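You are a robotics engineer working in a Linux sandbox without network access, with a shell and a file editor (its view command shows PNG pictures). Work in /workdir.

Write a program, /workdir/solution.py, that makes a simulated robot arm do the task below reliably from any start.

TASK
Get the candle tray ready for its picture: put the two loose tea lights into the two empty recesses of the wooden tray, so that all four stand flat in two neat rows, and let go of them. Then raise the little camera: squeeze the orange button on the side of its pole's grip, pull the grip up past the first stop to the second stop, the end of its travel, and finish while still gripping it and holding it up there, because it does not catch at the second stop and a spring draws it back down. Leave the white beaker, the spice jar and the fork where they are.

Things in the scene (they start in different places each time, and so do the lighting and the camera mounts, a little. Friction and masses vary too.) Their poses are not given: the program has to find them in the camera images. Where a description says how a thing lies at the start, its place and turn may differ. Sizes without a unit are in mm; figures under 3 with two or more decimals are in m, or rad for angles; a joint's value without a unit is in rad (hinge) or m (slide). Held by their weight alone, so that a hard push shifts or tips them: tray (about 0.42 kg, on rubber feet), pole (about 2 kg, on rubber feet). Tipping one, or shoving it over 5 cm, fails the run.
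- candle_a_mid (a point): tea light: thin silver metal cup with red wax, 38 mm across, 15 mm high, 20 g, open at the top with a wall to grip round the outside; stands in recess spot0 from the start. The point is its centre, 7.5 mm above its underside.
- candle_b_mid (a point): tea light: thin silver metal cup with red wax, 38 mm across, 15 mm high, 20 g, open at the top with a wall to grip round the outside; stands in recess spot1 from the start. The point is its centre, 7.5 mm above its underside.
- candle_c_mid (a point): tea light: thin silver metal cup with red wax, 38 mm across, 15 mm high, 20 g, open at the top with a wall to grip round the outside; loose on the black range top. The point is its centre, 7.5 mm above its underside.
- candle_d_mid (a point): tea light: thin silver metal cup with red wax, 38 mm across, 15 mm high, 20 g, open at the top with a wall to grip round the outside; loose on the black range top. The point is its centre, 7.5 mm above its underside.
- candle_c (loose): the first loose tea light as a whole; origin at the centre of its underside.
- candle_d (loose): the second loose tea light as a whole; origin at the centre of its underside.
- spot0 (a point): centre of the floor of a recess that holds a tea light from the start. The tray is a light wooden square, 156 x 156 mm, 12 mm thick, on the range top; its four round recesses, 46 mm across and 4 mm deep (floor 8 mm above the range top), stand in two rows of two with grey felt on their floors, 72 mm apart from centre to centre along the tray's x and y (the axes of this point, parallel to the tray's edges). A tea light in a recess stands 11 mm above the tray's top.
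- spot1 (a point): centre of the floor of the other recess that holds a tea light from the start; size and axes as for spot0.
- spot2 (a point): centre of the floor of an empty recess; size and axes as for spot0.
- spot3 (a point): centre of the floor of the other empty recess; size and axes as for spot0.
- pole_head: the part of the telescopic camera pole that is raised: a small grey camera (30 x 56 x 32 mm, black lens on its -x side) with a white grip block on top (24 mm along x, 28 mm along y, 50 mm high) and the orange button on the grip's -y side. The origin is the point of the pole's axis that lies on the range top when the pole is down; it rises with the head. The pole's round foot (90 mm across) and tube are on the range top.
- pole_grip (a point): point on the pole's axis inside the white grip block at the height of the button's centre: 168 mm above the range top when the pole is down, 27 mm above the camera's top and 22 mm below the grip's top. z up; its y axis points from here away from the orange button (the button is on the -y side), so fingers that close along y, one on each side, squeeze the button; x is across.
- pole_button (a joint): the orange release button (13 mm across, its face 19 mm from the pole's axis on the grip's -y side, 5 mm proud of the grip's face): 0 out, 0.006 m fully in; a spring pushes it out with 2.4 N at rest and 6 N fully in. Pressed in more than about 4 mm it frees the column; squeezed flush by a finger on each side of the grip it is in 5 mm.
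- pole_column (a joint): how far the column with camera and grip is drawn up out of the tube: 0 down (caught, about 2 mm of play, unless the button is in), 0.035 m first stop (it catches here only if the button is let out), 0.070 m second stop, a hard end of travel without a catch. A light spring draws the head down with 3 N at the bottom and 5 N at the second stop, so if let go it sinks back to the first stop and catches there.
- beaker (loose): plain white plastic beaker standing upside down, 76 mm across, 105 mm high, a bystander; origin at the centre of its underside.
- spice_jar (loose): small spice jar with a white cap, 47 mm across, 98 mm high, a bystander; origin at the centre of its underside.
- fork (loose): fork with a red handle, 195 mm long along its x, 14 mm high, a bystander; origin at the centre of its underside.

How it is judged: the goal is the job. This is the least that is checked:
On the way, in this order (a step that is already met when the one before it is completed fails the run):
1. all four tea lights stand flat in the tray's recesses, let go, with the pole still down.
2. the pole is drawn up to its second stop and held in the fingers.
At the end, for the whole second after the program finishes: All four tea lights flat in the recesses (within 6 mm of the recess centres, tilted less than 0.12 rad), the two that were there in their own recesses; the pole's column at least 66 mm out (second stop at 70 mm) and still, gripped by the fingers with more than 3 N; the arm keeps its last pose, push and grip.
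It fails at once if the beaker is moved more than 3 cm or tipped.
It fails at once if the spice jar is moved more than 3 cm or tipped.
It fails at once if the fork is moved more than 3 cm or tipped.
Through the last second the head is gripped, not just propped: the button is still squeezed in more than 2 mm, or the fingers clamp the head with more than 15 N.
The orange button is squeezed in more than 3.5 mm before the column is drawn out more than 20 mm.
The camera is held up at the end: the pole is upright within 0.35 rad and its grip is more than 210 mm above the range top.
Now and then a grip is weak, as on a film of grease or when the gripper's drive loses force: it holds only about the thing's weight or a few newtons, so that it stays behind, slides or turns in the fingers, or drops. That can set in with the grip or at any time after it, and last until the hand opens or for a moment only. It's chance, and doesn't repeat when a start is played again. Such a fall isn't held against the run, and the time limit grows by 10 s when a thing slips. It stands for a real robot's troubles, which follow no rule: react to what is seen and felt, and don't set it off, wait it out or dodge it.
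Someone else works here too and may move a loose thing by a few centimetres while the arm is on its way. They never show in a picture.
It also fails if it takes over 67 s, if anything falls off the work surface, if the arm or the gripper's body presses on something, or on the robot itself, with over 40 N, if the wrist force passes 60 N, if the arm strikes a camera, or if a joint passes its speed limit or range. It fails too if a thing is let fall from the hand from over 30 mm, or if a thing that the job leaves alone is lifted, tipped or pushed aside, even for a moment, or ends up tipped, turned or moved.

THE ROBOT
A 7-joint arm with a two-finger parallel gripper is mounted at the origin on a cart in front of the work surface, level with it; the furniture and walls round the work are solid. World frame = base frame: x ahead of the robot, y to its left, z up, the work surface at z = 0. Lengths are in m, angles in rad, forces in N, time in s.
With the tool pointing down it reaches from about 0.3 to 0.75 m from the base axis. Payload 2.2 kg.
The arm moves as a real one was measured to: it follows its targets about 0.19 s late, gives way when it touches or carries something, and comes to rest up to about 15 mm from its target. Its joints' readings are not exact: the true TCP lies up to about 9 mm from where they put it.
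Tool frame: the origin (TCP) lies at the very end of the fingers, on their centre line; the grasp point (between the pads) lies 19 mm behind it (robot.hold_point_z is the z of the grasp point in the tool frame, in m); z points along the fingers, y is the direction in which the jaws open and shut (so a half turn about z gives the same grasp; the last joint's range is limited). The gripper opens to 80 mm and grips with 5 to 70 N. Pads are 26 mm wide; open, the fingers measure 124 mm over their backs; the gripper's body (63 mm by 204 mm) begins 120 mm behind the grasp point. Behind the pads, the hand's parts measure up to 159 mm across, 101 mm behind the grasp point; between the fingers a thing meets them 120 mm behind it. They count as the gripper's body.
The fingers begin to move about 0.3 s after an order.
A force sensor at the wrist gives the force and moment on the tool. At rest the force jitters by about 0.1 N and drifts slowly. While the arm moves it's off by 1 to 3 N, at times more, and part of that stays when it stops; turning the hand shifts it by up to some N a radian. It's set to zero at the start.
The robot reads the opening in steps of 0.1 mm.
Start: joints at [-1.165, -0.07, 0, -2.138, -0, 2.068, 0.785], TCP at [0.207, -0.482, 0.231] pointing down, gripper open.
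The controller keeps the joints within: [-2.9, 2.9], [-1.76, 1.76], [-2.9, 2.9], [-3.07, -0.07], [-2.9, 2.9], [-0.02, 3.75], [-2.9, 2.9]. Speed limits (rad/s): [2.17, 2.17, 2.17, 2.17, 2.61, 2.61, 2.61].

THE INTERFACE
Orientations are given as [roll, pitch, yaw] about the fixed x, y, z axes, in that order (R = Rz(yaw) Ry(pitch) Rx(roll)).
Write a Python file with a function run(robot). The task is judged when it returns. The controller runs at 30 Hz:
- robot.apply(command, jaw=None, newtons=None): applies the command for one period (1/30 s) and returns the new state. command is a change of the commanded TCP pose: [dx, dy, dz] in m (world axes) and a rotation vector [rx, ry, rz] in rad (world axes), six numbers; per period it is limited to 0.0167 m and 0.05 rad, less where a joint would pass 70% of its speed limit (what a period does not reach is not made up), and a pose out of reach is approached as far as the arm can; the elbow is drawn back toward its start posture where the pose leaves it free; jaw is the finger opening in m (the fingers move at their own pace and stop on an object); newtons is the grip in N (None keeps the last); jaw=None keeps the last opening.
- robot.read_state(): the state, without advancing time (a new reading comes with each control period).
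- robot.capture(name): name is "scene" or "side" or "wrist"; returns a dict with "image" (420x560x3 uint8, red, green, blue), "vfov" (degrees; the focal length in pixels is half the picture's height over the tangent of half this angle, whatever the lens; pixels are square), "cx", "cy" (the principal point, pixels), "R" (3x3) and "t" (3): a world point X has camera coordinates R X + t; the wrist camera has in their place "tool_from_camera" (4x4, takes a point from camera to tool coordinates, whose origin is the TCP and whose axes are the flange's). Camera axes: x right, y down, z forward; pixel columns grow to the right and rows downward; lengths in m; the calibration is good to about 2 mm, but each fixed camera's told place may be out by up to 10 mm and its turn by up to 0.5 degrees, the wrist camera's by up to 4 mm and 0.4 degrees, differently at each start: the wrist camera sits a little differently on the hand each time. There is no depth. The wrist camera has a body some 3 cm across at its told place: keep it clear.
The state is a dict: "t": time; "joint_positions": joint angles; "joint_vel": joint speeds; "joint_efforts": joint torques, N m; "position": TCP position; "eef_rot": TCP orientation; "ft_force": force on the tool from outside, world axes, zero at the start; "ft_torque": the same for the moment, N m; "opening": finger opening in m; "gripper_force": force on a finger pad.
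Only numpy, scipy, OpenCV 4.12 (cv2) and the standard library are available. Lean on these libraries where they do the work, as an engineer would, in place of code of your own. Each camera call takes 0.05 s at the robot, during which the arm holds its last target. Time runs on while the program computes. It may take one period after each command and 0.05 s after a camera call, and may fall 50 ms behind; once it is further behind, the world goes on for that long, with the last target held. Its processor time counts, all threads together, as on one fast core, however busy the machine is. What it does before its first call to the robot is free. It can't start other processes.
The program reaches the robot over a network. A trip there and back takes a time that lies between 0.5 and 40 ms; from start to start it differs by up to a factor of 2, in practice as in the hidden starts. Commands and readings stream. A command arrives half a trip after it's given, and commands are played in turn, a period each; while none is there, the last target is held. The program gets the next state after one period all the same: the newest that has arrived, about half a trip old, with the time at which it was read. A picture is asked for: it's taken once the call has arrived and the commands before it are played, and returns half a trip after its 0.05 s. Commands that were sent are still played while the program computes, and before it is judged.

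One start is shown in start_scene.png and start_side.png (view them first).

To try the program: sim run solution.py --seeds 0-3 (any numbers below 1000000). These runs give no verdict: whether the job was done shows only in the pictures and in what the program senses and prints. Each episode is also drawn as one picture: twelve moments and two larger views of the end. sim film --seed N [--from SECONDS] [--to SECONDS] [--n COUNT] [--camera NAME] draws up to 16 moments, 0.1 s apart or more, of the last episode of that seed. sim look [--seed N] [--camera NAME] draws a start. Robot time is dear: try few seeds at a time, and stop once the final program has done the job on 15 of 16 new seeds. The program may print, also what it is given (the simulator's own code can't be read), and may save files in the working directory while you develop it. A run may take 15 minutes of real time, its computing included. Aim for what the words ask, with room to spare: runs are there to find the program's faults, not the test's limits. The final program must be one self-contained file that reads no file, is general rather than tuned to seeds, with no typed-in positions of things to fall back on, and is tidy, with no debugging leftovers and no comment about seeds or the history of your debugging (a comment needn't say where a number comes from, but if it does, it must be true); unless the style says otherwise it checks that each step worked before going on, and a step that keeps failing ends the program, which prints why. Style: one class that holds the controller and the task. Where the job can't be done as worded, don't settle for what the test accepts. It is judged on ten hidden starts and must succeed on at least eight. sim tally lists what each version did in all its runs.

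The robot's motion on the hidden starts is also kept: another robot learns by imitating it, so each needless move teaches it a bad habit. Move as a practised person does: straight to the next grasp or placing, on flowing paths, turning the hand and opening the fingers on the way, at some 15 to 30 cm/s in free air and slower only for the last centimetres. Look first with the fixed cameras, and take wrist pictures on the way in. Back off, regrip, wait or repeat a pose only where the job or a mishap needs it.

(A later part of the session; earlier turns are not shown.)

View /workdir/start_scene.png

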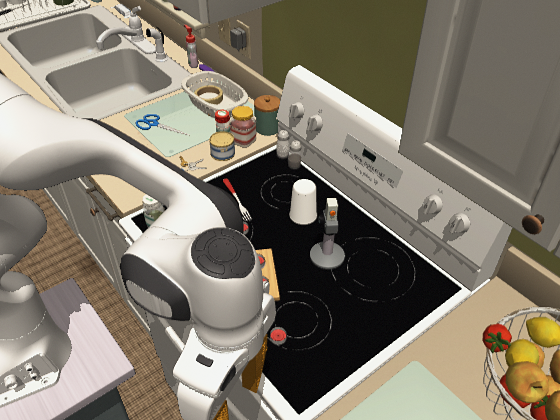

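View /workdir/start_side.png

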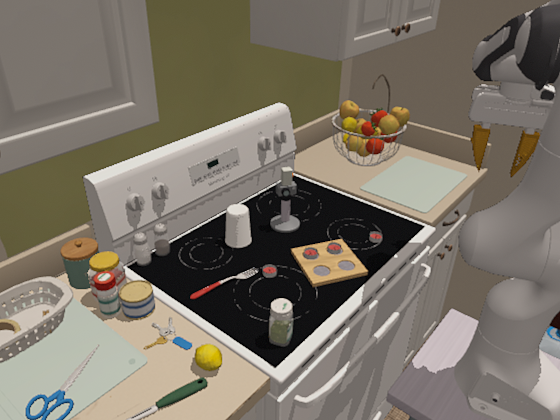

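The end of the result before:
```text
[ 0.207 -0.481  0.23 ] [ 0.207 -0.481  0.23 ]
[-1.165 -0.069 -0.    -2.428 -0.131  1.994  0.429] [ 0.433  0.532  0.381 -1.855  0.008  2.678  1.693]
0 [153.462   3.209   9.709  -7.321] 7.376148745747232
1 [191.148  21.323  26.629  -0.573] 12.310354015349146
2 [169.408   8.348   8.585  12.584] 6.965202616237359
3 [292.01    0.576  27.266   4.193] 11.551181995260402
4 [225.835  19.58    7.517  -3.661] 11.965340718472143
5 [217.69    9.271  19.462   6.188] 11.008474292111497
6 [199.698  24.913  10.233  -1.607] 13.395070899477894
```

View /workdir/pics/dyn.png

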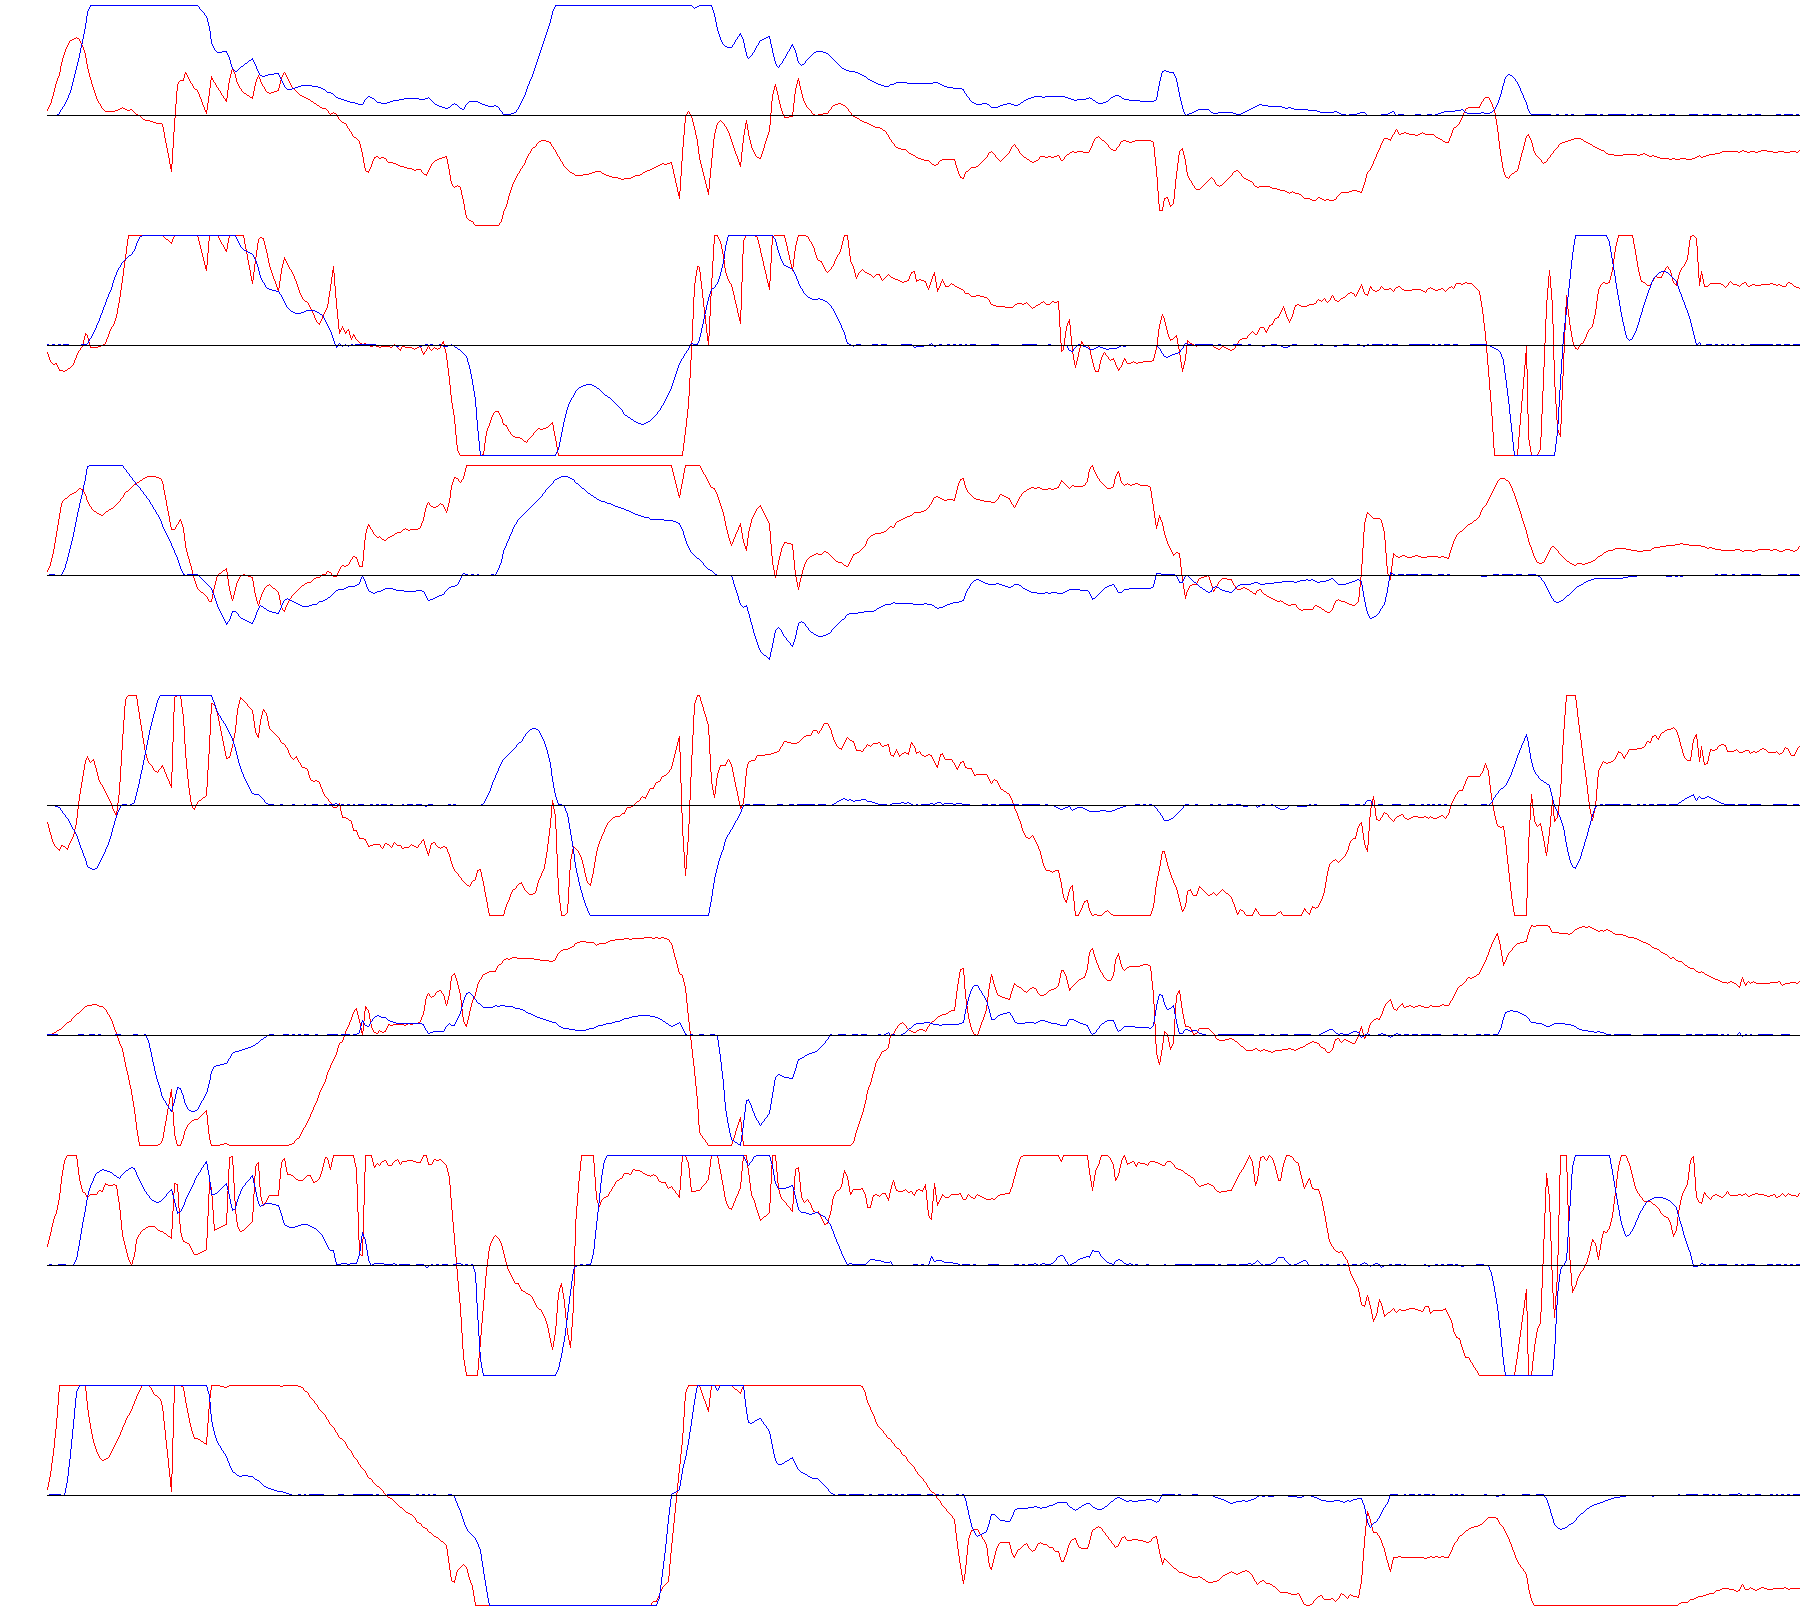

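```bash
cd /workdir; cat > dev/ed.py <<'E'
s=open('/workdir/solution.py').read()
def rep(a,b,n=1):
    global s
    assert s.count(a)==n,(s.count(a),a)
    s=s.replace(a,b)
def between(a,b,new):
    global s
    i=s.index(a);j=s.index(b,i);s=s[:i]+new+s[j:]
def save(): open('/workdir/solution.py','w').write(s)
E
PYTHONPATH=dev python3 - <<'E'
from ed import *
rep("self.history = [np.r_[self.state[\"t\"], self.ref, np.zeros(6)]]","self.history = [np.r_[self.state[\"t\"], self.ref]]")
rep("""        self.camera_shift = np.zeros(3)
""","""        self.miss_before = np.zeros(6)
        self.camera_shift = np.zeros(3)
""")
rep("""[np.r_[self.state["t"], self.ref, self.bias]]""","""[np.r_[self.state["t"], self.ref]]""")
between("        pace = abs(self.ref - due[:4])","        limit = np.repeat","""        closing = np.sign(self.miss) * (self.miss_before - self.miss) / (3 * DT)
        self.miss_before += (self.miss - self.miss_before) / 3
        stuck = np.sign(self.miss) * np.clip(abs(self.miss) - closing / 3, 0, np.minimum(abs(self.miss), 0.003))
        # In fast motion the miss is mostly lag, which passes by itself
        pace = abs(self.ref - due) / LAG
        sideways = np.hypot(*pace[:2])
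        calm = 1 / (1 + np.r_[sideways / 0.09, sideways / 0.09, np.linalg.norm(pace[:3]) / 0.08,
                              sideways / 0.2, sideways / 0.2, pace[3] / 0.2] ** 4)
        self.bias += DT * calm * adapt * (2.0 * self.miss + np.array([3.5, 3.5, 0, 0, 0, 0]) * stuck)
""")
rep("WAX_R, WAX_Z = 0.0183, 0.0075","WAX_R, WAX_Z = 0.0179, 0.0075")
rep("points = CANDLE_R * normals","points = 0.0186 * normals")
rep("if abs(width - 2 * CANDLE_R) < 0.003:","if 0.031 < width < 0.040:")
rep("""return self.state["opening"] > 2 * CANDLE_R - 0.005""","""return self.state["opening"] > 0.028""")
rep("if abs(width - GRIP_WIDTH) > 0.0012:","if not 0.02 < width < 0.029:")
rep("""abs(self.state["opening"] - GRIP_WIDTH) > 0.002""","""abs(self.state["opening"] - width) > 0.002""")
rep("""        rest = self.force(8)
""","""        rest, width = self.force(8), self.state["opening"]
""")
save()
E
cat > dev/go.sh <<'E'
cd /workdir; sim run dev/rec.py --seeds $1 | tee /tmp/o
E
sh dev/go.sh 1;  python3 dev/show.py be375b2c
```

```text
seed 1: ran (25.29 s, 0.33 s of it while the program computed)
  peaks (forces smoothed over 0.04 s; joint_speed as a share of its limit): {'wrist_N': 9.34, 'joint_speed': 0.49}
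  printed:
    Done: four tea lights in the tray, camera held at the second stop.
    key be375b2c t 23.975
seed 1 drawn, picture: /workdir/pics/film_15_1.png
1 run
 0.00- 0.00 pic 2 survey        [ 206.9 -481.5  229.8] None 
 0.00- 0.00 pic 2 plan_path     [ 206.9 -481.5  229.8] len 0.49 top 0.23 end [ 534.  -294.4    5.   -76.8] 
 1.97- 1.97 pic 3 track_tray    [ 445.4 -331.7  155.8] False 
 1.97- 1.97 pic 3 track_pole    [ 445.4 -331.7  155.8] False 
 1.97- 1.97 pic 3 track_candle  [ 445.4 -331.7  155.8] True [ 544.8 -303.9    0.     0. ]
 2.37- 2.37 pic 4 track_tray    [ 508.7 -302.8  111. ] False 
 2.37- 2.37 pic 4 track_pole    [ 508.7 -302.8  111. ] False 
 2.37- 2.37 pic 4 track_candle  [ 508.7 -302.8  111. ] True [ 544.8 -301.9    0.     0. ]
 2.60- 2.60 pic 5 track_tray    [ 529.4 -296.6   78.5] False 
 2.60- 2.60 pic 5 track_pole    [ 529.4 -296.6   78.5] False 
 2.60- 2.60 pic 5 track_candle  [ 529.4 -296.6   78.5] True [ 544.5 -301.7    2.6    0. ]
 2.87- 2.87 pic 6 track_tray    [ 539.5 -301.    54.8] False 
 2.87- 2.87 pic 6 track_pole    [ 539.5 -301.    54.8] False 
 2.87- 2.87 pic 6 track_candle  [ 539.5 -301.    54.8] True [ 544.5 -300.8    2.4    0. ]
 3.21- 3.21 pic 7 track_tray    [ 545.1 -302.6   33.7] False 
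 3.21- 3.21 pic 7 track_pole    [ 545.1 -302.6   33.7] False 
 3.21- 3.21 pic 7 track_candle  [ 545.1 -302.6   33.7] True [ 544.4 -300.3    2.8    0. ]
 0.00- 3.84 pic 7 approach      [ 546.  -302.7    8.8] None 
 3.84- 4.58 pic 7 close_hand    [ 544.6 -301.5    5.2] 34.74999999999999 
 0.00- 4.58 pic 7 pick          [ 544.6 -301.5    5.2] None 
 4.58- 4.58 pic 7 plan_path     [ 544.6 -301.5    5.2] len 0.70 top 0.25 end [460.5  64.2  13.    3.3] 
 6.74- 6.74 pic 8 held_candle   [478.7  -9.2 176.8] [-2.   0.1  5. ] 
 6.74- 6.74 pic 8 track_tray    [478.7  -9.2 176.8] True [516.3  41.5   2.4  26. ]
 7.11- 7.11 pic 9 held_candle   [463.3  41.7 131.7] [-2.2 -0.   5. ] 
 7.11- 7.11 pic 9 track_tray    [463.3  41.7 131.7] True [515.8  43.3   4.   26. ]
 7.41- 7.41 pic10 held_candle   [462.6  58.5  93. ] [-2.2  0.1  5. ] 
 7.41- 7.41 pic10 track_tray    [462.6  58.5  93. ] True [515.5  44.5   4.3  26. ]
 7.68- 7.68 pic11 held_candle   [465.5  61.5  65.6] [-2.2  0.2  5. ] 
 7.68- 7.68 pic11 track_tray    [465.5  61.5  65.6] True [515.4  45.4   3.6  26.1]
 8.02- 8.02 pic12 held_candle   [467.2  61.   43.3] [-2.1  0.   5. ] 
 8.02- 8.02 pic12 track_tray    [467.2  61.   43.3] True [515.   46.1   4.2  26.1]
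 4.58- 8.62 pic12 approach      [469.3  62.8  18.2] None 
 8.62- 9.12 pic12 open_hand     [470.2  62.2  16.8] None 
 9.18- 9.18 pic13 track_tray    [470.4  62.1  16.8] False 
 9.18- 9.18 pic13 track_candle  [470.4  62.1  16.8] True [470.2  61.9  13.2   0. ]
 4.58- 9.18 pic13 place         [470.4  62.1  16.8] None 
 9.18- 9.18 pic13 plan_path     [470.4  62.1  16.8] len 0.32 top 0.12 end [441.2 217.4   7.4  38.3] 
 9.82- 9.82 pic14 track_pole    [487.   79.4  65.1] False 
 9.82- 9.82 pic14 track_candle  [487.   79.4  65.1] True [443.4 225.2  -0.7   0. ]
10.28-10.28 pic15 track_pole    [483.4 184.5 109.2] False 
10.28-10.28 pic15 track_candle  [483.4 184.5 109.2] True [444.5 222.6   1.4   0. ]
10.69-10.69 pic16 track_pole    [446.6 218.7  81.3] False 
10.69-10.69 pic16 track_candle  [446.6 218.7  81.3] True [443.7 222.9   0.3   0. ]
10.96-10.96 pic17 track_pole    [441.2 219.8  53.4] False 
10.96-10.96 pic17 track_candle  [441.2 219.8  53.4] True [443.7 223.4   2.    0. ]
11.26-11.26 pic18 track_pole    [442.6 223.2  33.4] False 
11.26-11.26 pic18 track_candle  [442.6 223.2  33.4] True [443.3 223.6   2.2   0. ]
 9.18-11.86 pic18 approach      [443.8 223.4   8.2] None 
11.86-12.59 pic18 close_hand    [444.5 223.1   6.2] 34.74999999999999 
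 9.18-12.59 pic18 pick          [444.5 223.1   6.2] None 
12.59-12.59 pic18 plan_path     [444.5 223.1   6.2] len 0.39 top 0.10 end [498.5  -2.1  17.2  68.3] 
13.49-13.49 pic19 held_candle   [520.5 167.   89.6] [-0.7 -0.3  5. ] 
13.49-13.49 pic19 track_tray    [520.5 167.   89.6] True [513.3  43.4   2.6  26. ]
13.96-13.96 pic20 held_candle   [544.5  63.8  89.5] [-0.7 -0.4  5. ] 
13.96-13.96 pic20 track_tray    [544.5  63.8  89.5] True [514.9  45.    3.1  26. ]
14.20-14.20 pic21 held_candle   [524.3  23.4  83.3] [-0.5 -0.1  5. ] 
14.20-14.20 pic21 track_tray    [524.3  23.4  83.3] True [516.3  44.5   3.8  26. ]
14.57-14.57 pic22 held_candle   [502.7   4.3  64.9] [-0.5 -0.1  5. ] 
14.57-14.57 pic22 track_tray    [502.7   4.3  64.9] True [516.3  44.2   3.3  26.2]
14.97-14.97 pic23 held_candle   [496.1  -2.2  42.8] [-0.7 -0.1  5. ] 
14.97-14.97 pic23 track_tray    [496.1  -2.2  42.8] True [516.2  44.6   3.2  26.1]
12.59-16.20 pic23 approach      [500.6  -2.2  17.2] None 
16.20-16.70 pic23 open_hand     [500.5  -1.9  15.7] None 
16.77-16.77 pic24 track_tray    [500.5  -1.6  15.7] True [516.   45.3   3.1  26. ]
16.77-16.77 pic24 track_candle  [500.5  -1.6  15.7] True [500.7  -1.8  12.1   0. ]
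12.59-16.77 pic24 place         [500.5  -1.6  15.7] None 
16.77-16.77 pic24 plan_path     [500.5  -1.6  15.7] len 0.42 top 0.24 end [ 554.3 -186.5  153.4  110. ] 
17.53-17.53 pic25 track_pole    [509.9  -9.8 110.6] False 
18.11-18.11 pic26 track_pole    [522.5 -95.6 218.8] False 
18.71-18.71 pic27 track_pole    [ 546.8 -174.3  231.2] True [ 554.1 -186.3    3.5  277.6]
19.24-19.24 pic28 track_pole    [ 552.  -186.2  208.1] True [ 554.2 -186.     3.5  277.7]
20.14-20.14 pic29 track_pole    [ 556.1 -186.1  184.4] True [ 554.2 -185.     3.7  277.3]
16.77-21.27 pic29 approach      [ 553.4 -185.4  155.6] None 
21.27-22.07 pic29 close_hand    [ 554.6 -185.4  154.4] 26.131999999999998 
16.77-22.07 pic29 grasp_pole    [ 554.6 -185.4  154.4] None 
22.07-23.98 pic29 pull_pole     [ 554.6 -184.6  223.4] None
```

View /workdir/pics/film_15_1.png

```bash
cd /workdir; python3 dev/show.py be375b2c 2.6 4.7 3;echo;  python3 dev/show.py be375b2c 7.6 9.6 3;echo; python3 dev/show.py be375b2c 14.4 17 3; echo; python3 dev/show.py be375b2c 18.5 24 3
```

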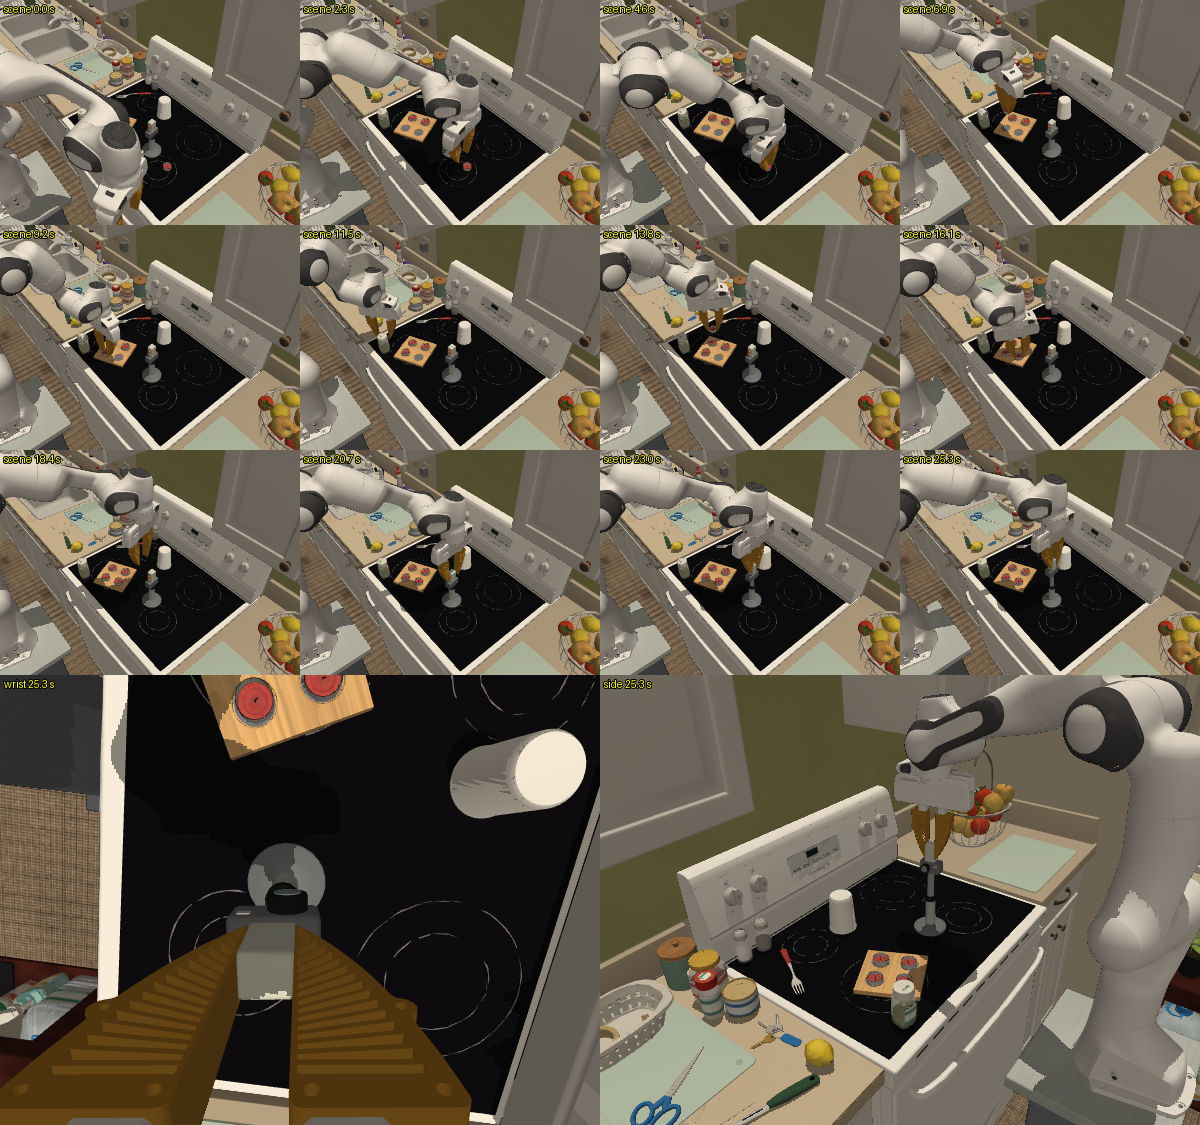

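```text
 2.63 ref [ 541.8 -302.9   58.7  -76.8] pos [ 531.2 -297.    74.8] miss [  7.7  -9.6  -1.6 -10.2  -2.9   0.2] bias [ 5.1 -5.4 -0.1] F [0.4 0.2 0.4] 60.0 0.0
 2.73 ref [ 543.4 -302.2   48.7  -76.8] pos [ 535.3 -298.4   65. ] miss [  4.9  -6.    1.6 -10.7  -3.6   2.2] bias [ 6.2 -7.2  0.1] F [-0.2 -0.1  0.2] 60.0 0.0
 2.90 ref [ 544.  -301.8   40.8  -76.8] pos [ 540.4 -301.6   52.3] miss [  3.8  -3.4   1.1 -10.5  -3.8   3. ] bias [ 7.7 -8.1  0.1] F [-0.4  0.1  0. ] 60.0 0.0
 3.00 ref [ 544.3 -301.5   33.2  -76.8] pos [ 542.5 -302.4   45.6] miss [ 1.7  0.1  0.  -8.  -2.7  3.5] bias [ 8.1 -8.1  0.2] F [-0.7 -0.2 -0.1] 60.0 0.0
 3.10 ref [ 544.4 -301.3   26.5  -76.8] pos [ 544.  -302.7   40.1] miss [ 0.4  0.7  0.4 -7.2 -2.5  3.3] bias [ 8.3 -7.8  0.2] F [-0.2 -0.1  0.2] 60.0 0.0
 3.27 ref [ 544.4 -301.    20.9  -76.8] pos [ 545.4 -302.4   29.7] miss [-1.   1.1 -0.  -4.3 -1.1  2.6] bias [ 8.  -7.3  0.3] F [ 0.4  0.2 -0.5] 60.0 0.0
 3.38 ref [ 544.4 -300.8   16.2  -76.8] pos [ 545.7 -301.8   24.9] miss [-1.2  0.7 -1.1 -3.9 -1.8  1.9] bias [ 7.4 -6.9  0.2] F [-0.3  0.1 -0.2] 60.0 0.0
 3.48 ref [ 544.4 -300.6   12.1  -76.8] pos [ 546.  -301.8   21.2] miss [-1.5  0.6  0.6 -2.8 -1.8  1.4] bias [ 6.6 -6.7  0.2] F [0.4 0.1 0.1] 60.0 0.0
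 3.58 ref [ 544.4 -300.5    8.7  -76.8] pos [ 546.3 -302.1   17.5] miss [-1.8  1.  -0.1 -0.9 -1.6  0.8] bias [ 5.7 -6.2  0.2] F [ 0.1 -0.  -0.3] 60.0 0.0
 3.67 ref [ 544.4 -300.4    7.7  -76.8] pos [ 546.3 -302.4   13.7] miss [-1.9  1.6 -0.8  1.  -1.6  0.3] bias [ 4.6 -5.4  0.1] F [-0.2 -0.1 -0.3] 60.0 0.0
 3.77 ref [ 544.4 -300.4    7.7  -76.8] pos [ 546.1 -302.7   10.3] miss [-1.8  2.  -0.9  2.7 -2.1 -0.1] bias [ 3.6 -4.4 -0.1] F [ 0.1  0.4 -0.2] 60.0 0.0
 3.88 ref [ 544.4 -300.4    7.7  -76.8] pos [ 545.8 -302.7    8.3] miss [-1.6  2.3 -1.   4.1 -2.9 -0.6] bias [ 2.8 -3.2 -0.3] F [-0.   0.4 -0.5] 60.0 0.0
 3.98 ref [ 544.4 -300.4    7.7  -76.8] pos [ 545.4 -302.5    7.4] miss [-1.1  2.2  0.1  5.7 -3.7 -1.4] bias [ 2.5 -2.  -0.3] F [-0.4  0.2 -0.1] 60.0 0.0
 4.08 ref [ 544.4 -300.4    7.7  -76.8] pos [ 545.2 -302.1    6.7] miss [-0.9  1.9  0.8  7.2 -4.  -2.6] bias [ 2.3 -1.  -0.2] F [-0.   0.2 -0.2] 60.0 0.0
 4.17 ref [ 544.4 -300.4    7.7  -76.8] pos [ 545.1 -301.5    6. ] miss [-0.7  1.4  1.5  8.5 -4.5 -4. ] bias [ 2.1 -0.6  0.1] F [0.1 0.1 0.1] 59.6 0.0
 4.28 ref [ 544.4 -300.4    7.7  -76.8] pos [ 544.9 -301.2    5.6] miss [-0.6  0.9  2.   9.7 -5.  -5.2] bias [ 2.  -0.4  0.4] F [ 0.1  0.1 -0.2] 52.3 0.0
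 4.38 ref [ 544.4 -300.4    7.7  -76.8] pos [ 544.7 -301.3    5.3] miss [-0.4  0.8  2.3 10.8 -5.6 -5.8] bias [ 2.  -0.4  0.4] F [0.1 0.2 0.2] 42.7 0.0
 4.47 ref [ 544.4 -300.4    7.7  -76.8] pos [ 544.6 -301.5    5.3] miss [-0.2  1.1  2.4 11.6 -6.  -5.4] bias [ 2.  -0.4  0.4] F [-0.3  0.4  1.1] 34.7 15.2
 4.58 ref [ 544.4 -300.4    7.7  -76.8] pos [ 544.6 -301.5    5.2] miss [-0.2  1.2  2.5 11.6 -6.  -3.9] bias [ 2.  -0.4  0.4] F [-0.1  0.3  1.9] 34.7 15.2
 4.67 ref [ 544.4 -300.4   12.4  -76.8] pos [ 544.6 -301.5    5.2] miss [-0.2  1.2  2.5 11.7 -6.1 -2.6] bias [1.9 0.  0.8] F [-0.6  0.   1.6] 34.7 15.2

 7.61 ref [469.3  60.5  51.7   3.3] pos [464.7  61.5  72. ] miss [  4.9  -3.2  -3.7 -13.4   0.4  -1. ] bias [5.  2.2 0.7] F [-0.1  0.6 -0.7] 34.7 15.2
 7.78 ref [469.4  61.   43.6   3.3] pos [466.   61.4  57.4] miss [ 3.3 -1.5 -1.1 -8.8  0.3  0. ] bias [6.  1.6 0.6] F [-0.1 -0.3 -0. ] 34.7 15.2
 7.88 ref [469.4  61.4  36.7   3.3] pos [466.2  61.3  51.2] miss [ 3.3 -0.9 -2.  -8.  -1.7  0.4] bias [7.1 1.4 0.3] F [ 0.2  0.7 -0.3] 34.7 15.2
 8.05 ref [469.4  61.7  31.4   3.3] pos [467.4  61.1  41.3] miss [ 2.7 -0.4  0.5 -5.9 -0.9  0.7] bias [8.1 1.3 0.2] F [-0.4  1.3 -0.6] 34.7 15.2
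 8.15 ref [469.3  62.1  26.4   3.3] pos [467.8  61.5  36.1] miss [ 1.6  0.2 -1.7 -3.2 -0.8  0.8] bias [ 8.5  1.4 -0. ] F [ 0.4  0.2 -0.1] 34.7 15.2
 8.25 ref [469.2  62.3  22.3   3.3] pos [468.6  61.8  32. ] miss [ 1.  -0.1 -0.9 -3.  -1.7  0.8] bias [ 8.8  1.4 -0.3] F [-0.3  0.6 -0.2] 34.7 15.2
 8.35 ref [469.1  62.5  18.7   3.3] pos [469.3  62.1  28. ] miss [ 0.2 -0.1 -0.4 -2.3 -1.   0.9] bias [ 8.9  1.3 -0.3] F [-0.1  0.5 -0. ] 34.7 15.2
 8.45 ref [469.1  62.6  17.1   3.3] pos [469.5  62.4  23.9] miss [-0.3 -0.1 -0.8 -1.7 -0.7  0.8] bias [ 8.8  1.3 -0.5] F [ 0.7  0.7 -0.5] 34.7 15.2
 8.55 ref [469.1  62.7  17.2   3.3] pos [469.5  62.6  20.1] miss [-0.4 -0.1 -0.7 -1.4 -0.9  0.8] bias [ 8.6  1.3 -0.6] F [ 0.   1.  -0.2] 34.7 15.2
 8.65 ref [469.1  62.7  17.2   3.3] pos [469.3  62.8  17.6] miss [-0.2 -0.3 -0.8 -1.4 -2.1  0.7] bias [ 8.4  1.1 -0.8] F [-0.   0.7 -0.5] 34.7 15.2
 8.75 ref [469.1  62.7  17.2   3.3] pos [469.4  62.8  16.6] miss [-0.2 -0.2  0.4 -1.  -2.8  0.4] bias [ 8.4  1.1 -0.8] F [ 0.4  0.5 -0.2] 34.7 15.2
 8.85 ref [469.1  62.7  17.2   3.3] pos [469.6  62.6  16.6] miss [-0.4 -0.   0.6  0.  -2.5  0.1] bias [ 8.4  1.1 -0.8] F [ 0.2  0.6 -0.1] 34.7 15.2
 8.95 ref [469.1  62.7  17.2   3.3] pos [469.9  62.5  16.7] miss [-0.7  0.2  0.5  1.1 -2.  -0.2] bias [ 8.4  1.1 -0.8] F [ 0.1  0.6 -0.2] 35.2 7.8
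 9.05 ref [469.1  62.7  17.2   3.3] pos [470.1  62.3  16.7] miss [-1.   0.3  0.5  2.1 -1.6 -0.5] bias [ 8.4  1.1 -0.8] F [ 0.3  0.6 -0. ] 42.4 0.0
 9.22 ref [469.1  62.7  18.    3.3] pos [470.4  62.   16.8] miss [-1.2  0.5  0.4  3.  -1.2 -0.8] bias [ 8.4  1.1 -0.8] F [0.3 0.5 0.3] 51.6 0.0
 9.32 ref [469.1  62.7  25.    3.3] pos [470.5  62.   16.8] miss [-1.4  0.7  0.4  4.5 -0.9 -1.2] bias [ 7.7  1.5 -0.7] F [-0.   0.7 -0.1] 52.0 0.0
 9.42 ref [469.3  63.   38.9   3.3] pos [471.1  62.   17.1] miss [-1.7  0.7  0.7  5.  -0.3 -1.5] bias [ 6.9  1.9 -0.6] F [-0.2  0.7 -0.2] 52.0 0.0
 9.52 ref [472.3  68.5  58.8   4.6] pos [473.8  62.5  19.6] miss [-3.6  0.4  2.2  5.1  3.4 -2.1] bias [ 5.4  2.1 -0.6] F [-0.3  0.6 -0.8] 52.0 0.0

14.40 ref [501.1  -0.6  63.7  68.3] pos [510.6  11.1  76. ] miss [ -3.1  -0.3   4.7   7.4 -20.1  10.3] bias [-1.6  4.   0.5] F [-0.   1.1  0.9] 34.7 15.0
14.50 ref [499.8  -2.7  54.1  68.3] pos [506.    7.   69.8] miss [ -0.8   0.    6.5   4.9 -16.5   4.6] bias [-1.8  4.   0.8] F [-0.3  2.  -1.3] 34.7 15.0
14.67 ref [499.7  -3.3  45.6  68.3] pos [497.8   1.1  58.2] miss [ 1.5 -2.9  2.2  0.9 -9.  -0.6] bias [-1.5  2.7  1.1] F [-0.2  0.4 -0.4] 34.7 15.0
14.77 ref [499.8  -3.4  38.3  68.3] pos [495.3  -0.3  53.5] miss [ 4.  -2.7 -1.2 -0.1 -7.2 -1.8] bias [0.2 1.1 1.1] F [-0.1  1.  -0.2] 34.7 15.0
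14.87 ref [499.9  -3.4  32.9  68.3] pos [495.2  -1.1  48.7] miss [ 4.7 -2.2 -0.4 -1.2 -3.  -2.6] bias [ 2.1 -0.   1. ] F [-0.6  0.6  0.5] 34.7 15.0
15.03 ref [500.   -3.4  31.3  68.3] pos [496.5  -3.1  38.7] miss [ 3.5 -0.7 -3.3 -2.   1.4 -2.8] bias [ 3.8 -0.5  0.6] F [ 0.1  0.  -0.2] 34.7 15.0
15.13 ref [500.   -3.3  31.2  68.3] pos [496.2  -4.2  33.8] miss [ 3.7  0.4 -2.7 -1.6  0.4 -2.4] bias [ 5.4 -0.4  0. ] F [-0.2  0.5 -0.4] 34.7 15.0
15.23 ref [500.   -3.2  31.2  68.3] pos [496.2  -4.6  31.3] miss [ 3.9  1.1 -0.5 -1.2 -0.8 -1.8] bias [ 7.2  0.1 -0.2] F [-0.6  0.9 -0.4] 34.7 15.0
15.33 ref [500.   -3.1  31.2  68.3] pos [497.4  -4.7  30.9] miss [ 3.2  1.3  0.3 -1.1 -1.  -1.6] bias [ 8.7  0.8 -0.2] F [-0.3  0.6 -0.7] 34.7 15.0
15.43 ref [500.   -3.1  28.8  68.3] pos [499.5  -4.7  31.4] miss [ 1.3  1.5 -0.1 -0.9  0.9 -1.7] bias [ 9.1  1.6 -0.1] F [-0.3  0.5  0.5] 34.7 15.0
15.53 ref [500.   -3.   24.   68.3] pos [501.3  -4.8  31.8] miss [-0.8  1.6 -0.6 -0.8  3.3 -1.7] bias [ 9.   2.4 -0.2] F [-0.2  1.  -0. ] 34.7 15.0
15.63 ref [500.   -3.   23.   68.3] pos [501.9  -4.8  30.4] miss [-1.7  1.7 -0.3 -0.7  3.5 -1.7] bias [ 8.2  3.3 -0.3] F [-0.3  0.6 -0.1] 34.7 15.0
15.73 ref [500.   -3.   23.   68.3] pos [501.5  -4.8  27.1] miss [-1.7  1.8 -1.8 -0.3  2.8 -1.8] bias [ 7.2  4.3 -0.6] F [-0.1  1.3 -0.7] 34.7 15.0
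15.83 ref [500.   -3.   20.9  68.3] pos [500.8  -4.3  24.2] miss [-1.   1.5 -2.  -0.2  0.4 -2.6] bias [ 6.7  5.1 -1. ] F [-0.1  0.6 -0.5] 34.7 15.0
15.93 ref [500.   -3.   17.3  68.3] pos [500.4  -3.4  22.5] miss [-0.4  0.7  0.  -0.3 -1.6 -4. ] bias [ 6.6  5.3 -1.1] F [-0.3  0.9  0.1] 34.7 15.0
16.03 ref [500.   -3.   16.2  68.3] pos [500.6  -2.7  20.9] miss [-0.5 -0.1  1.1 -0.4 -1.3 -5.6] bias [ 6.5  5.3 -0.9] F [-0.8  0.6  0. ] 34.7 15.0
16.13 ref [500.   -3.   16.2  68.3] pos [500.8  -2.2  18.6] miss [-0.7 -0.6 -0.3 -0.4 -0.5 -6.7] bias [ 6.1  5.1 -0.9] F [-0.7  0.7 -0.4] 34.7 15.0
16.23 ref [500.   -3.   16.2  68.3] pos [500.5  -2.2  16.7] miss [-0.6 -0.8 -0.9 -0.3 -1.  -7.2] bias [ 5.8  4.7 -1.1] F [-0.3  1.  -0.3] 34.7 15.0
16.33 ref [500.   -3.   16.2  68.3] pos [500.4  -2.2  15.8] miss [-0.4 -0.8  0.2 -0.2 -1.7 -7.2] bias [ 5.8  4.7 -1.1] F [-0.1  0.9  0. ] 34.7 15.0
16.43 ref [500.   -3.   16.2  68.3] pos [500.4  -2.2  15.7] miss [-0.3 -0.8  0.5 -0.1 -1.7 -7.2] bias [ 5.8  4.7 -1.1] F [-0.2  0.8  0.1] 34.7 15.0
16.53 ref [500.   -3.   16.2  68.3] pos [500.5  -2.2  15.7] miss [-0.4 -0.8  0.4 -0.1 -1.5 -7.2] bias [ 5.8  4.7 -1.1] F [-0.2  1.1 -0.1] 35.2 7.4
16.63 ref [500.   -3.   16.2  68.3] pos [500.5  -2.1  15.7] miss [-0.4 -0.8  0.4 -0.1 -1.5 -7.2] bias [ 5.8  4.7 -1.1] F [-1.6  1.2  2.2] 42.4 1.1
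16.80 ref [500.   -3.   17.   68.3] pos [500.5  -1.5  15.7] miss [-0.4 -1.1  0.4 -0.3 -1.5 -7.8] bias [ 5.8  4.7 -1.1] F [-2.6  1.   3.3] 51.6 1.7
16.90 ref [500.   -3.   24.   68.3] pos [500.5  -1.5  15.7] miss [-0.4 -1.5  0.4 -0.4 -1.5 -8.4] bias [ 5.6  3.8 -1. ] F [-2.5  1.1  3.5] 52.0 1.7
17.00 ref [500.1  -3.1  38.   68.4] pos [500.6  -1.5  16. ] miss [-0.5 -1.5  0.7 -0.4 -1.4 -8.4] bias [ 5.3  3.  -0.9] F [-1.4  1.1  1.6] 52.0 0.7

18.51 ref [ 552.3 -179.7  232.7  110. ] pos [ 540.  -152.4  238.8] miss [ 5.8 -3.9  1.9 -8.5 13.5 22.9] bias [-3.2 -0.  -0.7] F [-0.9  1.1  1. ] 60.0 0.0
18.61 ref [ 553.2 -183.   226.7  110. ] pos [ 544.6 -165.1  237. ] miss [ 5.  -5.   2.8 -5.  11.7 15.2] bias [-2.2 -1.  -0.6] F [-0.1  0.9  1. ] 60.0 0.0
18.77 ref [ 553.8 -184.9  220.1  108.3] pos [ 547.4 -178.   226.5] miss [ 5.3 -3.9  3.  -2.5 -0.4  6. ] bias [-0.3 -2.7 -0.2] F [-1.1  0.8  0.3] 60.0 0.0
18.88 ref [ 554.1 -186.   213.2  105. ] pos [ 548.4 -180.8  220.9] miss [ 5.2 -3.   3.5 -2.8 -9.7  4.4] bias [ 1.8 -3.5  0.4] F [-0.5  0.6  0.6] 60.0 0.0
18.98 ref [ 554.1 -186.2  209.4  102.4] pos [ 548.8 -182.6  216.3] miss [  4.8  -2.    5.6  -3.2 -16.9   4. ] bias [ 3.8 -4.   1.1] F [-0.5  1.4  0.2] 60.0 0.0
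19.07 ref [ 554.1 -186.2  209.1  100.6] pos [ 549.3 -184.1  211.9] miss [  5.   -1.9   3.2  -3.8 -23.2  -9.6] bias [ 5.8 -4.6  1.9] F [-0.7  0.1 -0.3] 60.0 0.0
19.18 ref [ 554.1 -186.2  209.2   99.5] pos [ 550.8 -185.5  208.9] miss [  3.9  -1.1   1.4  -3.2 -24.7 -24. ] bias [ 7.5 -4.9  2.3] F [-1.1  0.2 -0.2] 60.0 0.0
19.34 ref [ 554.1 -186.2  206.9   98.8] pos [ 553.7 -187.   208.3] miss [  0.8   0.6   1.   -0.7 -20.9 -31.4] bias [ 7.8 -4.8  2.5] F [-0.5  0.9 -0.4] 60.0 0.0
19.44 ref [ 554.1 -186.2  198.    98.4] pos [ 554.8 -187.7  208.9] miss [ -0.3   1.2   0.4   0.4 -18.  -33.4] bias [ 7.8 -4.2  2.6] F [-0.3  0.8  0. ] 60.0 0.0
19.54 ref [ 554.1 -186.1  189.5   98.1] pos [ 556.5 -188.7  208.2] miss [ -1.7   2.1   0.1   2.1 -13.7 -23.9] bias [ 7.2 -3.2  2.6] F [-0.6 -0.1  0.6] 60.0 0.0
19.64 ref [ 554.1 -186.   189.5   97.9] pos [ 558.3 -189.5  203.5] miss [ -3.8   3.1  -2.2   4.7  -8.2 -19.6] bias [ 5.6 -1.7  2.4] F [-1.1 -0.2  1.3] 60.0 0.0
19.74 ref [ 554.2 -186.   189.5   97.8] pos [ 558.2 -189.1  196.1] miss [ -4.3   3.2  -5.1   5.9  -6.3 -14.6] bias [3.7 0.  1.6] F [-0.5  0.1  0. ] 60.0 0.0
19.84 ref [ 554.2 -186.   189.5   97.8] pos [ 557.1 -187.8  191.1] miss [ -3.3   2.2  -2.9   5.2  -8.1 -10. ] bias [2.  1.  0.8] F [-0.3  0.4 -0.3] 60.0 0.0
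19.94 ref [ 554.2 -186.   187.2   97.7] pos [ 556.4 -186.6  188.6] miss [-2.4  0.9  0.3  4.4 -8.8 -6.3] bias [1.4 1.3 0.6] F [-0.4  0.8 -0.2] 60.0 0.0
20.04 ref [ 554.2 -186.   179.8   97.7] pos [ 556.2 -186.1  186.9] miss [-2.1  0.2  2.1  3.9 -8.4 -3.7] bias [0.9 1.4 0.9] F [-0.8  0.9  0.5] 60.0 0.0
20.21 ref [ 554.2 -185.8  173.1   97.6] pos [ 555.5 -186.2  181.6] miss [-1.7  0.2  3.2  4.6 -4.  -1.1] bias [0.2 1.4 1.4] F [-0.4  1.3  0.3] 60.0 0.0
20.31 ref [ 554.2 -185.6  167.5   97.5] pos [ 553.9 -186.2  177.5] miss [-0.2  0.2  0.1  4.5 -3.3 -0.4] bias [0.  1.5 1.6] F [-0.4  0.7 -0.3] 60.0 0.0
20.41 ref [ 554.2 -185.4  162.8   97.5] pos [ 552.7 -186.   173.6] miss [ 1.1  0.2  0.8  4.5 -2.2  0.4] bias [0.4 1.6 1.7] F [-0.4  0.9 -0.1] 60.0 0.0
20.51 ref [ 554.2 -185.2  160.    97.4] pos [ 551.7 -185.6  169.6] miss [ 2.2  0.  -0.5  4.6 -0.8  0.2] bias [1.4 1.6 1.7] F [0.1 1.  0.3] 60.0 0.0
20.61 ref [ 554.2 -185.1  160.    97.4] pos [ 551.1 -185.1  165.6] miss [ 2.9 -0.2 -1.7  4.5  0.1 -0.5] bias [2.9 1.5 1.4] F [-0.9  0.1 -0.2] 60.0 0.0
20.71 ref [ 554.2 -185.1  160.    97.4] pos [ 551.3 -184.7  162.9] miss [ 3.  -0.5 -2.8  4.3 -0.2 -1. ] bias [4.5 1.3 1. ] F [0.  0.7 0.1] 60.0 0.0
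20.81 ref [ 554.2 -185.   160.    97.3] pos [ 551.9 -184.5  161.4] miss [ 2.5 -0.6 -1.8  4.  -0.4 -1.2] bias [5.8 1.  0.5] F [-0.6  0.5  0.2] 60.0 0.0
20.91 ref [ 554.2 -185.   159.5   97.3] pos [ 552.2 -184.3  160.5] miss [ 2.1 -0.7 -0.7  3.8 -0.1 -1.4] bias [6.6 0.6 0.3] F [-0.7  0.4 -0.1] 60.0 0.0
21.01 ref [ 554.2 -185.   155.9   97.3] pos [ 552.5 -184.3  160. ] miss [ 1.8 -0.8 -0.1  3.5  0.2 -1.4] bias [7.2 0.2 0.2] F [-0.4  1.   0.2] 60.0 0.0
21.11 ref [ 554.2 -185.   154.7   97.3] pos [ 552.9 -184.7  159.1] miss [ 1.5 -0.5  0.5  3.3  0.8 -1.2] bias [ 7.7 -0.1  0.3] F [-0.4  0.8  0.3] 60.0 0.0
21.21 ref [ 554.2 -185.   154.7   97.3] pos [ 553.4 -185.2  157.1] miss [ 0.9  0.  -0.1  3.4  1.4 -0.8] bias [ 8.  -0.1  0.4] F [-0.4  0.8  0.1] 60.0 0.0
21.31 ref [ 554.2 -185.   154.7   97.3] pos [ 553.4 -185.5  155. ] miss [ 0.7  0.4 -0.7  3.1  0.6 -0.3] bias [8.1 0.1 0.2] F [-0.4  0.7 -0. ] 60.0 0.0
21.41 ref [ 554.2 -185.   154.7   97.3] pos [ 553.4 -185.5  153.8] miss [ 0.8  0.5  0.6  2.5 -0.5 -0.1] bias [8.4 0.3 0.3] F [-0.3  0.7 -0.1] 60.0 0.0
21.51 ref [ 554.2 -185.   154.7   97.3] pos [ 553.5 -185.4  153.6] miss [ 0.7  0.4  1.1  1.9 -0.9 -0.2] bias [8.8 0.6 0.5] F [-0.5  0.7 -0.1] 60.0 0.0
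21.61 ref [ 554.2 -185.   154.7   97.3] pos [ 553.9 -185.2  153.9] miss [ 0.4  0.3  0.9  1.7 -0.4 -0.5] bias [8.9 0.7 0.7] F [-0.7  0.6  0.5] 59.6 0.0
21.71 ref [ 554.2 -185.   154.7   97.3] pos [ 554.5 -184.9  154.3] miss [-0.1  0.   0.5  1.5  0.6 -0.6] bias [8.9 0.7 0.8] F [-0.6  0.8  0.4] 52.3 0.0
21.81 ref [ 554.2 -185.   154.7   97.3] pos [ 554.8 -184.8  154.6] miss [-0.5 -0.1  0.2  1.3  1.4 -0.7] bias [8.9 0.7 0.8] F [-0.3  0.6  0.5] 42.7 0.0
21.91 ref [ 554.2 -185.   154.7   97.3] pos [ 554.7 -185.2  154.5] miss [-0.7 -0.1  0.1  1.1  1.7 -0.4] bias [8.9 0.7 0.8] F [-4.7  0.9  1.1] 32.7 1.9
22.01 ref [ 554.2 -185.   154.7   97.3] pos [ 554.6 -185.6  154.4] miss [-0.4  0.7  0.2  0.9  1.6  1.2] bias [8.9 0.7 0.8] F [-3.7  2.1  1. ] 26.1 40.0
22.11 ref [ 554.2 -185.   155.5   97.3] pos [ 554.6 -185.5  154.4] miss [-0.5  0.4  0.3  0.4  1.7  0.8] bias [8.9 0.7 0.8] F [-3.8  1.7  1.5] 26.1 40.0
22.21 ref [ 554.2 -185.   162.5   97.3] pos [ 554.6 -185.4  154.4] miss [-0.4  0.5  0.3  0.1  1.8  1. ] bias [8.7 1.  0.9] F [-4.1  1.5  2.1] 26.1 40.0
22.31 ref [ 554.2 -185.   172.5   97.3] pos [ 554.7 -185.5  154.5] miss [-0.5  0.5  0.3 -0.1  1.9  1.1] bias [8.5 1.2 0.9] F [-3.9  1.3 -0.3] 26.1 40.0
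22.41 ref [ 554.2 -185.   182.5   97.3] pos [ 554.8 -185.4  154.8] miss [-0.6  0.5  3.3 -0.3  2.1  1. ] bias [8.1 1.5 1. ] F [-2.6  0.9 -6.2] 26.1 40.0
22.51 ref [ 554.2 -185.   192.5   97.3] pos [ 554.9 -185.4  156.1] miss [-0.6  0.4 11.8 -1.1  0.8  1. ] bias [7.8 1.6 1.6] F [-2.5  0.2 -7. ] 26.1 40.0
22.61 ref [ 554.2 -185.   202.5   97.3] pos [ 555.4 -185.5  160.6] miss [-1.   0.5 18.4 -2.5 -2.2  1. ] bias [7.4 1.9 2.5] F [-1.9  0.6 -7.8] 26.1 40.0
22.71 ref [ 554.2 -185.   211.5   97.3] pos [ 555.9 -185.5  168. ] miss [-1.6  0.5 22.  -4.3 -5.7  1.3] bias [6.6 2.1 3.8] F [-2.4 -0.2 -8.9] 26.1 40.0
22.81 ref [ 554.2 -185.   217.    97.3] pos [ 556.1 -185.4  177.4] miss [-1.9  0.4 23.  -5.7 -7.4  1.6] bias [5.6 2.4 5.5] F [-1.8  0.5 -9.1] 26.1 40.0
22.91 ref [ 554.2 -185.   220.1   97.3] pos [ 556.  -185.3  187.2] miss [-1.9  0.3 23.  -6.5 -6.8  1.9] bias [4.5 2.5 8.7] F [-1.5  0.3 -9. ] 26.1 40.0
23.01 ref [ 554.2 -185.   221.9   97.3] pos [ 555.5 -185.2  195.7] miss [-1.5  0.3 21.4 -6.7 -4.5  2.2] bias [ 3.8  2.5 12.9] F [-1.5  0.1 -8.4] 26.1 40.0
23.11 ref [ 554.2 -185.   223.    97.3] pos [ 554.9 -185.2  202.8] miss [-0.9  0.2 18.1 -6.6 -1.6  2.5] bias [ 3.6  2.6 16.7] F [-2.3  0.1 -9.9] 26.1 40.0
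23.21 ref [ 554.2 -185.   223.6   97.3] pos [ 554.4 -185.1  208.8] miss [-0.4  0.1 14.2 -6.5  1.   2.8] bias [ 3.5  2.6 19.8] F [-1.2 -0.3 -8.9] 26.1 40.0
23.31 ref [ 554.2 -185.   223.9   97.3] pos [ 554.3 -185.1  213.8] miss [-0.1  0.1 10.2 -6.5  2.8  3. ] bias [ 3.4  2.6 22.1] F [-1.8 -0.9 -8.5] 26.1 40.0
23.41 ref [ 554.2 -185.   224.2   97.3] pos [ 554.2 -185.   217.7] miss [-0.   0.1  6.7 -6.6  3.8  3.1] bias [ 3.4  2.7 23.7] F [-2.1 -0.8 -8.2] 26.1 40.0
23.51 ref [ 554.2 -185.   224.3   97.3] pos [ 554.2 -185.   220.6] miss [-0.   0.   4.  -6.8  4.2  3. ] bias [ 3.4  2.7 23.7] F [-1.6 -0.9 -8.5] 26.1 40.0
23.61 ref [ 554.2 -185.   224.3   97.3] pos [ 554.3 -184.9  222.3] miss [-0.1 -0.1  2.2 -6.9  4.2  2.7] bias [ 3.4  2.7 23.7] F [-1.9 -0.8 -8.1] 26.1 40.0
23.71 ref [ 554.2 -185.   224.4   97.3] pos [ 554.4 -184.9  223.1] miss [-0.2 -0.1  1.3 -6.3  4.   2.3] bias [ 3.3  2.6 23.7] F [-1.6 -0.9 -8.2] 26.1 40.0
23.81 ref [ 554.2 -185.   224.4   97.3] pos [ 554.5 -184.8  223.3] miss [-0.3 -0.2  1.1 -5.4  3.6  2. ] bias [ 3.1  2.5 23.7] F [-1.7 -1.  -8. ] 26.1 40.0
23.91 ref [ 554.2 -185.   224.4   97.3] pos [ 554.6 -184.7  223.4] miss [-0.4 -0.3  1.  -4.3  3.3  1.7] bias [ 2.9  2.4 23.7] F [-1.7 -0.8 -8.1] 26.1 40.0
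```

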